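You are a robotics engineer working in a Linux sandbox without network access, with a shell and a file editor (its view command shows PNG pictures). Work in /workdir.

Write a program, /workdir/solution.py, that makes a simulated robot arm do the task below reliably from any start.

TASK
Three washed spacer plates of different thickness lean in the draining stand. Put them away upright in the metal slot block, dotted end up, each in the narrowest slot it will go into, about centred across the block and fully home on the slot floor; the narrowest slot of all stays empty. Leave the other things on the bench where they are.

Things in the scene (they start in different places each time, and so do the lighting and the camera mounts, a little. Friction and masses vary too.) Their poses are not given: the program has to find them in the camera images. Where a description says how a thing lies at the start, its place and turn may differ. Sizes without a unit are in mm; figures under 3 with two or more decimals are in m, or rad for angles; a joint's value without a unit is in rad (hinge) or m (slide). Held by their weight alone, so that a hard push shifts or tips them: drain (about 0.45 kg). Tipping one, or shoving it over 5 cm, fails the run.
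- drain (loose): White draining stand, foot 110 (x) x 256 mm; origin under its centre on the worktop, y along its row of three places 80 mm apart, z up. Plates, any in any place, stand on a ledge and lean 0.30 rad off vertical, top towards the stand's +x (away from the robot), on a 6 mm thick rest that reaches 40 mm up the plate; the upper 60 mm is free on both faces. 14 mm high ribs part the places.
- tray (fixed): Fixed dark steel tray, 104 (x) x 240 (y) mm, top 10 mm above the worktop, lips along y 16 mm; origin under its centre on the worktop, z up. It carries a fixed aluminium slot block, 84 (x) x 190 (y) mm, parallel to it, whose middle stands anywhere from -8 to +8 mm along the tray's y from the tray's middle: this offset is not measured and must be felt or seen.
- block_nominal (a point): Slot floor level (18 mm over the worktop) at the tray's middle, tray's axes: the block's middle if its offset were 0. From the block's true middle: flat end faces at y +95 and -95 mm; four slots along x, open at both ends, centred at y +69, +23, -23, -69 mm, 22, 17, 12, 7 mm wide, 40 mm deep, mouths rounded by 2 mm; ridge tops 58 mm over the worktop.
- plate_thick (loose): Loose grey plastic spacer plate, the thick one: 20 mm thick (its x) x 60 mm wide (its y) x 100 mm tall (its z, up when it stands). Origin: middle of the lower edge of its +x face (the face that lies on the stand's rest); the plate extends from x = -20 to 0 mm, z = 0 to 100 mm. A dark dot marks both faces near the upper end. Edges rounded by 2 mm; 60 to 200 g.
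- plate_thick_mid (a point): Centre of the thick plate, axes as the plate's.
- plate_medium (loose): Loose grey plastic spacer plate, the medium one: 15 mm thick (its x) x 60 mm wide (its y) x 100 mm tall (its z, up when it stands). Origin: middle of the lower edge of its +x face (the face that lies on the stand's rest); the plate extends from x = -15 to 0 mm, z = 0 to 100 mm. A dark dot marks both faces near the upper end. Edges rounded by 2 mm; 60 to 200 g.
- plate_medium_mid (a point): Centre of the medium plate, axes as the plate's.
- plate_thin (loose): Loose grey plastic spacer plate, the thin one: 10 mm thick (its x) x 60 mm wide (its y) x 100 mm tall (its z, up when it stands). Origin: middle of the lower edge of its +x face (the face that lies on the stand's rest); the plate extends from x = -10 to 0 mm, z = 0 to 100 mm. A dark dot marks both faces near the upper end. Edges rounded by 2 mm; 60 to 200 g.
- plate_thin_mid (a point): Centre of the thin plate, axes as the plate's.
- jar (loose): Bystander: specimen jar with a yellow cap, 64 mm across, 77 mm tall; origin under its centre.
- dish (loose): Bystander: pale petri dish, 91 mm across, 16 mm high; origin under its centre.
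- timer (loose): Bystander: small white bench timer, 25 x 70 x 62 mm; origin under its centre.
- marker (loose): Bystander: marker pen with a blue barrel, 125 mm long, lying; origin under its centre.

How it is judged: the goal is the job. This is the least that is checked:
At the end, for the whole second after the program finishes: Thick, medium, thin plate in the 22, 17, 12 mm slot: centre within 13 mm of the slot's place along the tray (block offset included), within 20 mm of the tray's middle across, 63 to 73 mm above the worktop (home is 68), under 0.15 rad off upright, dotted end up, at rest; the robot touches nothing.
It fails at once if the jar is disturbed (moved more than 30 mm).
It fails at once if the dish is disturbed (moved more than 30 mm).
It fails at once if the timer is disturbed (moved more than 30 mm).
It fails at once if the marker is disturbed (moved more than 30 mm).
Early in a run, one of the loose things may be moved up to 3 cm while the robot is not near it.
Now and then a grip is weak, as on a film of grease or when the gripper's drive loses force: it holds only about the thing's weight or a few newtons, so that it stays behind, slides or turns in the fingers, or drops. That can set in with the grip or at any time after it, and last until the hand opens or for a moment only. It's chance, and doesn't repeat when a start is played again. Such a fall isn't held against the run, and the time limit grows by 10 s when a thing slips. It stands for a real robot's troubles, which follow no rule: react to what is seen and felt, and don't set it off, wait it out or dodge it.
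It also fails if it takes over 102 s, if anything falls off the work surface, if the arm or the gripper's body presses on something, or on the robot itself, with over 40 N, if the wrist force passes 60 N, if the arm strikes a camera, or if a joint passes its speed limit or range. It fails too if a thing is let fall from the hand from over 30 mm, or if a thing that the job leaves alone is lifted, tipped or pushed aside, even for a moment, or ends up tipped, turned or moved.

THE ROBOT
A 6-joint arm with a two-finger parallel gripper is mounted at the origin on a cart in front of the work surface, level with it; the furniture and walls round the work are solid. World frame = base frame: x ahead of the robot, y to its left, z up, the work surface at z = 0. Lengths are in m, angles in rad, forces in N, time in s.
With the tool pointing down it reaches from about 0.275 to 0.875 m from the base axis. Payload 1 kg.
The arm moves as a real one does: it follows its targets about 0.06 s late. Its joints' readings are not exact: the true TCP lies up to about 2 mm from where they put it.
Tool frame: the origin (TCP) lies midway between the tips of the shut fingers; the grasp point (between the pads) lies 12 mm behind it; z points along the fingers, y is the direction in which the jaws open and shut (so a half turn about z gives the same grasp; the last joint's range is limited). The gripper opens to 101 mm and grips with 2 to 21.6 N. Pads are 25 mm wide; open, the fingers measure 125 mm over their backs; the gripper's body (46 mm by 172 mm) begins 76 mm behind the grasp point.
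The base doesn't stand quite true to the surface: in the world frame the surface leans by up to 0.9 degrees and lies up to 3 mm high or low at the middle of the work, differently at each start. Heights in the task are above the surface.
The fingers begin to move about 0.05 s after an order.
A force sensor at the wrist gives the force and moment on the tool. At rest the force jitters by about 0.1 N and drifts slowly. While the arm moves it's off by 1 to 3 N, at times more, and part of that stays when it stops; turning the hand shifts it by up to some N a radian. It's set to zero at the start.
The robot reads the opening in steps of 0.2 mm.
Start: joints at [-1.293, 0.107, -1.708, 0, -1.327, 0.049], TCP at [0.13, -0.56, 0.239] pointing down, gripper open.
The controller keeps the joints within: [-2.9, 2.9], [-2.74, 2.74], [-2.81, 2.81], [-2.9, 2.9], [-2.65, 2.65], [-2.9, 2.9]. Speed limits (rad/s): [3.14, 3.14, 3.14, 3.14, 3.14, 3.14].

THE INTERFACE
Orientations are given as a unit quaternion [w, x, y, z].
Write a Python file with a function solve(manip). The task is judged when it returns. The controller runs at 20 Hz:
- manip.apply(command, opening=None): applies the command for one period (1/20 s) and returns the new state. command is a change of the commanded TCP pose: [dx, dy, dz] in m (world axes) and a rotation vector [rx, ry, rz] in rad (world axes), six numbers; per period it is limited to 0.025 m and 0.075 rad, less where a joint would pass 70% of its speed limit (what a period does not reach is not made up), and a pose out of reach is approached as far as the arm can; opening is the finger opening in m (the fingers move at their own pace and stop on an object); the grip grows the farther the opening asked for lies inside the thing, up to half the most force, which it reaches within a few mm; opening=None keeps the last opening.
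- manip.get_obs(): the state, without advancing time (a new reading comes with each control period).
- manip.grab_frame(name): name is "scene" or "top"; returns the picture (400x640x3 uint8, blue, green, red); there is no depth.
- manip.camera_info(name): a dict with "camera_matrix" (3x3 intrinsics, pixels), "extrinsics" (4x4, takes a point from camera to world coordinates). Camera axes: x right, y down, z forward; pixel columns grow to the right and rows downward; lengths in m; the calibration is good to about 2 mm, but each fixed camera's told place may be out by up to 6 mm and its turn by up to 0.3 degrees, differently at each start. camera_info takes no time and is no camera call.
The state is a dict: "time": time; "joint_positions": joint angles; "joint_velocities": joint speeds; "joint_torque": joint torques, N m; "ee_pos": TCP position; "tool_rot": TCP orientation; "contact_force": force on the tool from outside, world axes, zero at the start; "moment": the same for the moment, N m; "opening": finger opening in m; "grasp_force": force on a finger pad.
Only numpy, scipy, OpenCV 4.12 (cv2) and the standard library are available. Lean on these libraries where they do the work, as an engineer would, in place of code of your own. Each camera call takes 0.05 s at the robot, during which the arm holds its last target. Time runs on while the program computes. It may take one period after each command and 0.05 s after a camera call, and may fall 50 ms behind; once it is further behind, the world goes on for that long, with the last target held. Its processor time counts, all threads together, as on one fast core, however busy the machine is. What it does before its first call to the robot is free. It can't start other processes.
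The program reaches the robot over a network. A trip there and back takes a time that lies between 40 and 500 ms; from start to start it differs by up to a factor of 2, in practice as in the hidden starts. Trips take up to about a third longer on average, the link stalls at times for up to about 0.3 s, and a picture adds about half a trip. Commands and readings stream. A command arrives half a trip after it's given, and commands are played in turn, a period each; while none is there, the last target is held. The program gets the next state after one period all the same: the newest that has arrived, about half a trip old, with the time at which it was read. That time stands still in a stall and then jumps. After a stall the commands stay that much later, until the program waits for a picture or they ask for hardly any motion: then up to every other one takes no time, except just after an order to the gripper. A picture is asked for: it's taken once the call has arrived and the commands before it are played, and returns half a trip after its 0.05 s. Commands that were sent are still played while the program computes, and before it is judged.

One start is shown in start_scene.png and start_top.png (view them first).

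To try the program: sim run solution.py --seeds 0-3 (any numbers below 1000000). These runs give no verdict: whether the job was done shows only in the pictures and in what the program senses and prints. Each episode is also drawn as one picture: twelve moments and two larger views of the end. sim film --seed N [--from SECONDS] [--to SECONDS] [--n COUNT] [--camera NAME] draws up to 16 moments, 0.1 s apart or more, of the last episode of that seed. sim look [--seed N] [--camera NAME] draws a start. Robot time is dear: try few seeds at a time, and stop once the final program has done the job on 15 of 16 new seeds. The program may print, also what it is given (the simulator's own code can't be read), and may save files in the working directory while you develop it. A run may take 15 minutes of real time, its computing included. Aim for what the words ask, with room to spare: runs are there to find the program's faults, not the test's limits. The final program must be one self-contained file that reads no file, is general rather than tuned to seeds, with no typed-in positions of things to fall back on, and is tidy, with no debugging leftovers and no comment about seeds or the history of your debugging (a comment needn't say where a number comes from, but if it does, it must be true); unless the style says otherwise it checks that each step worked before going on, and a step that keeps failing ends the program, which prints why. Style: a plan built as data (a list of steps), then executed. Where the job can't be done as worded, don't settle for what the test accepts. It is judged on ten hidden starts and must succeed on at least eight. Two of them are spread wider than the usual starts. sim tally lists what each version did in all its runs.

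View /workdir/start_scene.png

View /workdir/start_top.png

```bash
cd /workdir; ls -la; sim --help; sim run --help; sim look --help; sim film --help; nproc; python3 -c "import scipy,numpy;print(scipy.__version__,numpy.__version__)"
```

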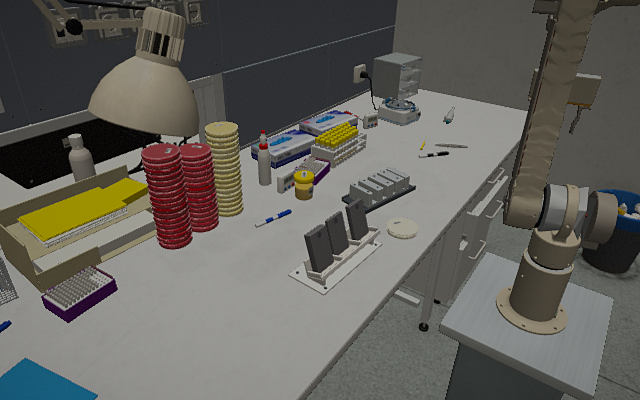

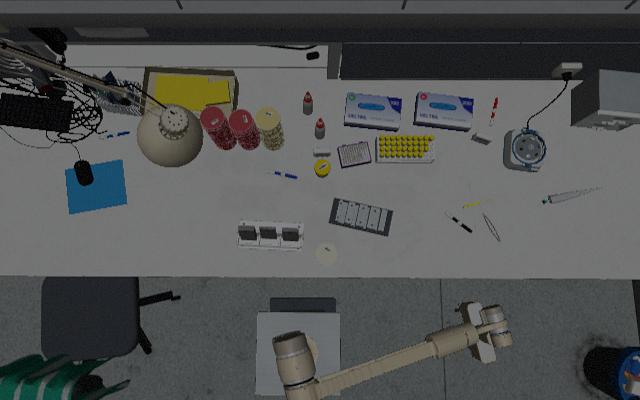

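```text
total 784
drwxr-xr-x  3 agent agent   4096 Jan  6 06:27 .
drwxr-xr-x 23 root  root    4096 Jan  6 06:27 ..
drwxr-xr-x  2 agent agent   4096 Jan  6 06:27 pics
-rw-r--r--  1 agent agent 384699 Jan  1  1970 start_scene.png
-rw-r--r--  1 agent agent 405297 Jan  1  1970 start_top.png
usage: sim [-h] {run,look,film,tally} ...

positional arguments:
  {run,look,film,tally}

options:
  -h, --help            show this help message and exit
usage: sim run [-h] [--seeds SEEDS] [--film] program

positional arguments:
  program

options:
  -h, --help     show this help message and exit
  --seeds SEEDS
  --film
usage: sim look [-h] [--seed SEED] [--camera CAMERA]

options:
  -h, --help       show this help message and exit
  --seed SEED
  --camera CAMERA
usage: sim film [-h] [--seed SEED] [--from START] [--to STOP] [--n N]
                [--camera CAMERA]

options:
  -h, --help       show this help message and exit
  --seed SEED
  --from START
  --to STOP
  --n N
  --camera CAMERA
4
1.16.1 2.3.5
```

```bash
cd /workdir; ls pics; cat > probe.py <<'E'
import numpy as np, cv2, pickle, time
def solve(m):
    o=m.get_obs(); print(o)
    d={'obs':o}
    for n in('scene','top'):
        d[n+'_info']=m.camera_info(n); print(d[n+'_info'])
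        d[n]=[]
        for i in range(2):
            d[n].append(m.grab_frame(n)); print(m.get_obs()['time'])
    import os
    k=len([f for f in os.listdir('/workdir/data')])
    pickle.dump(d,open('/workdir/data/p%d.pkl'%k,'wb'))
E
mkdir -p data; time sim run probe.py --seeds 0; ls data pics; time sim look --seed 1; sim tally
python3 -c "
import cv2
a=cv2.imread('start_scene.png')[150:300,270:430];b=cv2.imread('start_top.png')[170:280,225:405]
cv2.imwrite('z1.png',cv2.resize(a,None,fx=7,fy=7,interpolation=cv2.INTER_NEAREST));cv2.imwrite('z2.png',cv2.resize(b,None,fx=7,fy=7,interpolation=cv2.INTER_NEAREST))"
```

View /workdir/z1.png

View /workdir/z2.png

```text
seed 0: ran (2.06 s)
  peaks (forces smoothed over 0.04 s; joint_speed as a share of its limit): {'wrist_N': 0.53, 'joint_speed': 0.01}
  printed:
    {'time': 0.0, 'joint_positions': array([-1.29305477,  0.11622498, -1.72199092,  0.00261147, -1.32677811,
            0.0489599 ]), 'joint_velocities': array([ 8.94395164e-04,  1.33189936e-02, -2.07329849e-02,  3.33482299e-03,
           -6.49985288e-03,  1.79856476e-05]), 'joint_torque': array([-2.20293823e-02, -1.61305593e+01,  1.36540621e+01, -6.41314792e-01,
           -8.71137828e-02,  1.43283064e-02]), 'ee_pos': array([ 0.12931932, -0.55352396,  0.2254546 ]), 'tool_rot': array([-0.00784447,  0.78293609, -0.62199082, -0.00877265]), 'contact_force': array([0., 0., 0.]), 'moment': array([-3.36451596e-05, -4.73398144e-04,  2.86363461e-04]), 'grasp_force': 0.0, 'opening': 0.100776}
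    {'camera_matrix': array([[450.83863478,   0.        , 319.37815899],
           [  0.        , 450.83863478, 192.70041753],
           [  0.        ,   0.        ,   1.        ]]), 'extrinsics': array([[-0.84586661, -0.25086548,  0.47071879, -0.03184789],
           [-0.53273681,  0.44114668, -0.72220572,  0.88407881],
           [-0.02647955, -0.86165893, -0.50679652,  0.73170659],
           [ 0.        ,  0.        ,  0.        ,  1.        ]])}
    0.125
    0.3583
    {'camera_matrix': array([[442.22698734,   0.        , 310.4057942 ],
           [  0.        , 442.22698734, 194.91541499],
           [  0.        ,   0.        ,   1.        ]]), 'extrinsics': array([[ 2.59556994e-03, -9.84603643e-01,  1.74782518e-01,
             3.20065944e-01],
           [-9.99976537e-01, -1.44752454e-03,  6.69558437e-03,
            -3.40174306e-02],
           [-6.33949478e-03, -1.74795796e-01, -9.84584298e-01,
             1.73220202e+00],
           [ 0.00000000e+00,  0.00000000e+00,  0.00000000e+00,
             1.00000000e+00]])}
    0.5417
    0.7167
1 run
data:
p0.pkl

pics:
picture: /workdir/pics/look_1.png
version 1, probe.py: 1 runs, on seeds 0; peak wrist force 0 N, highest fall 0 mm, largest shift of a thing to be left alone 0 mm
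The program as it stands hasn't run.

real	0m16.029s
user	0m0.036s
sys	0m0.020s

real	0m9.022s
user	0m0.054s
sys	0m0.017s
```

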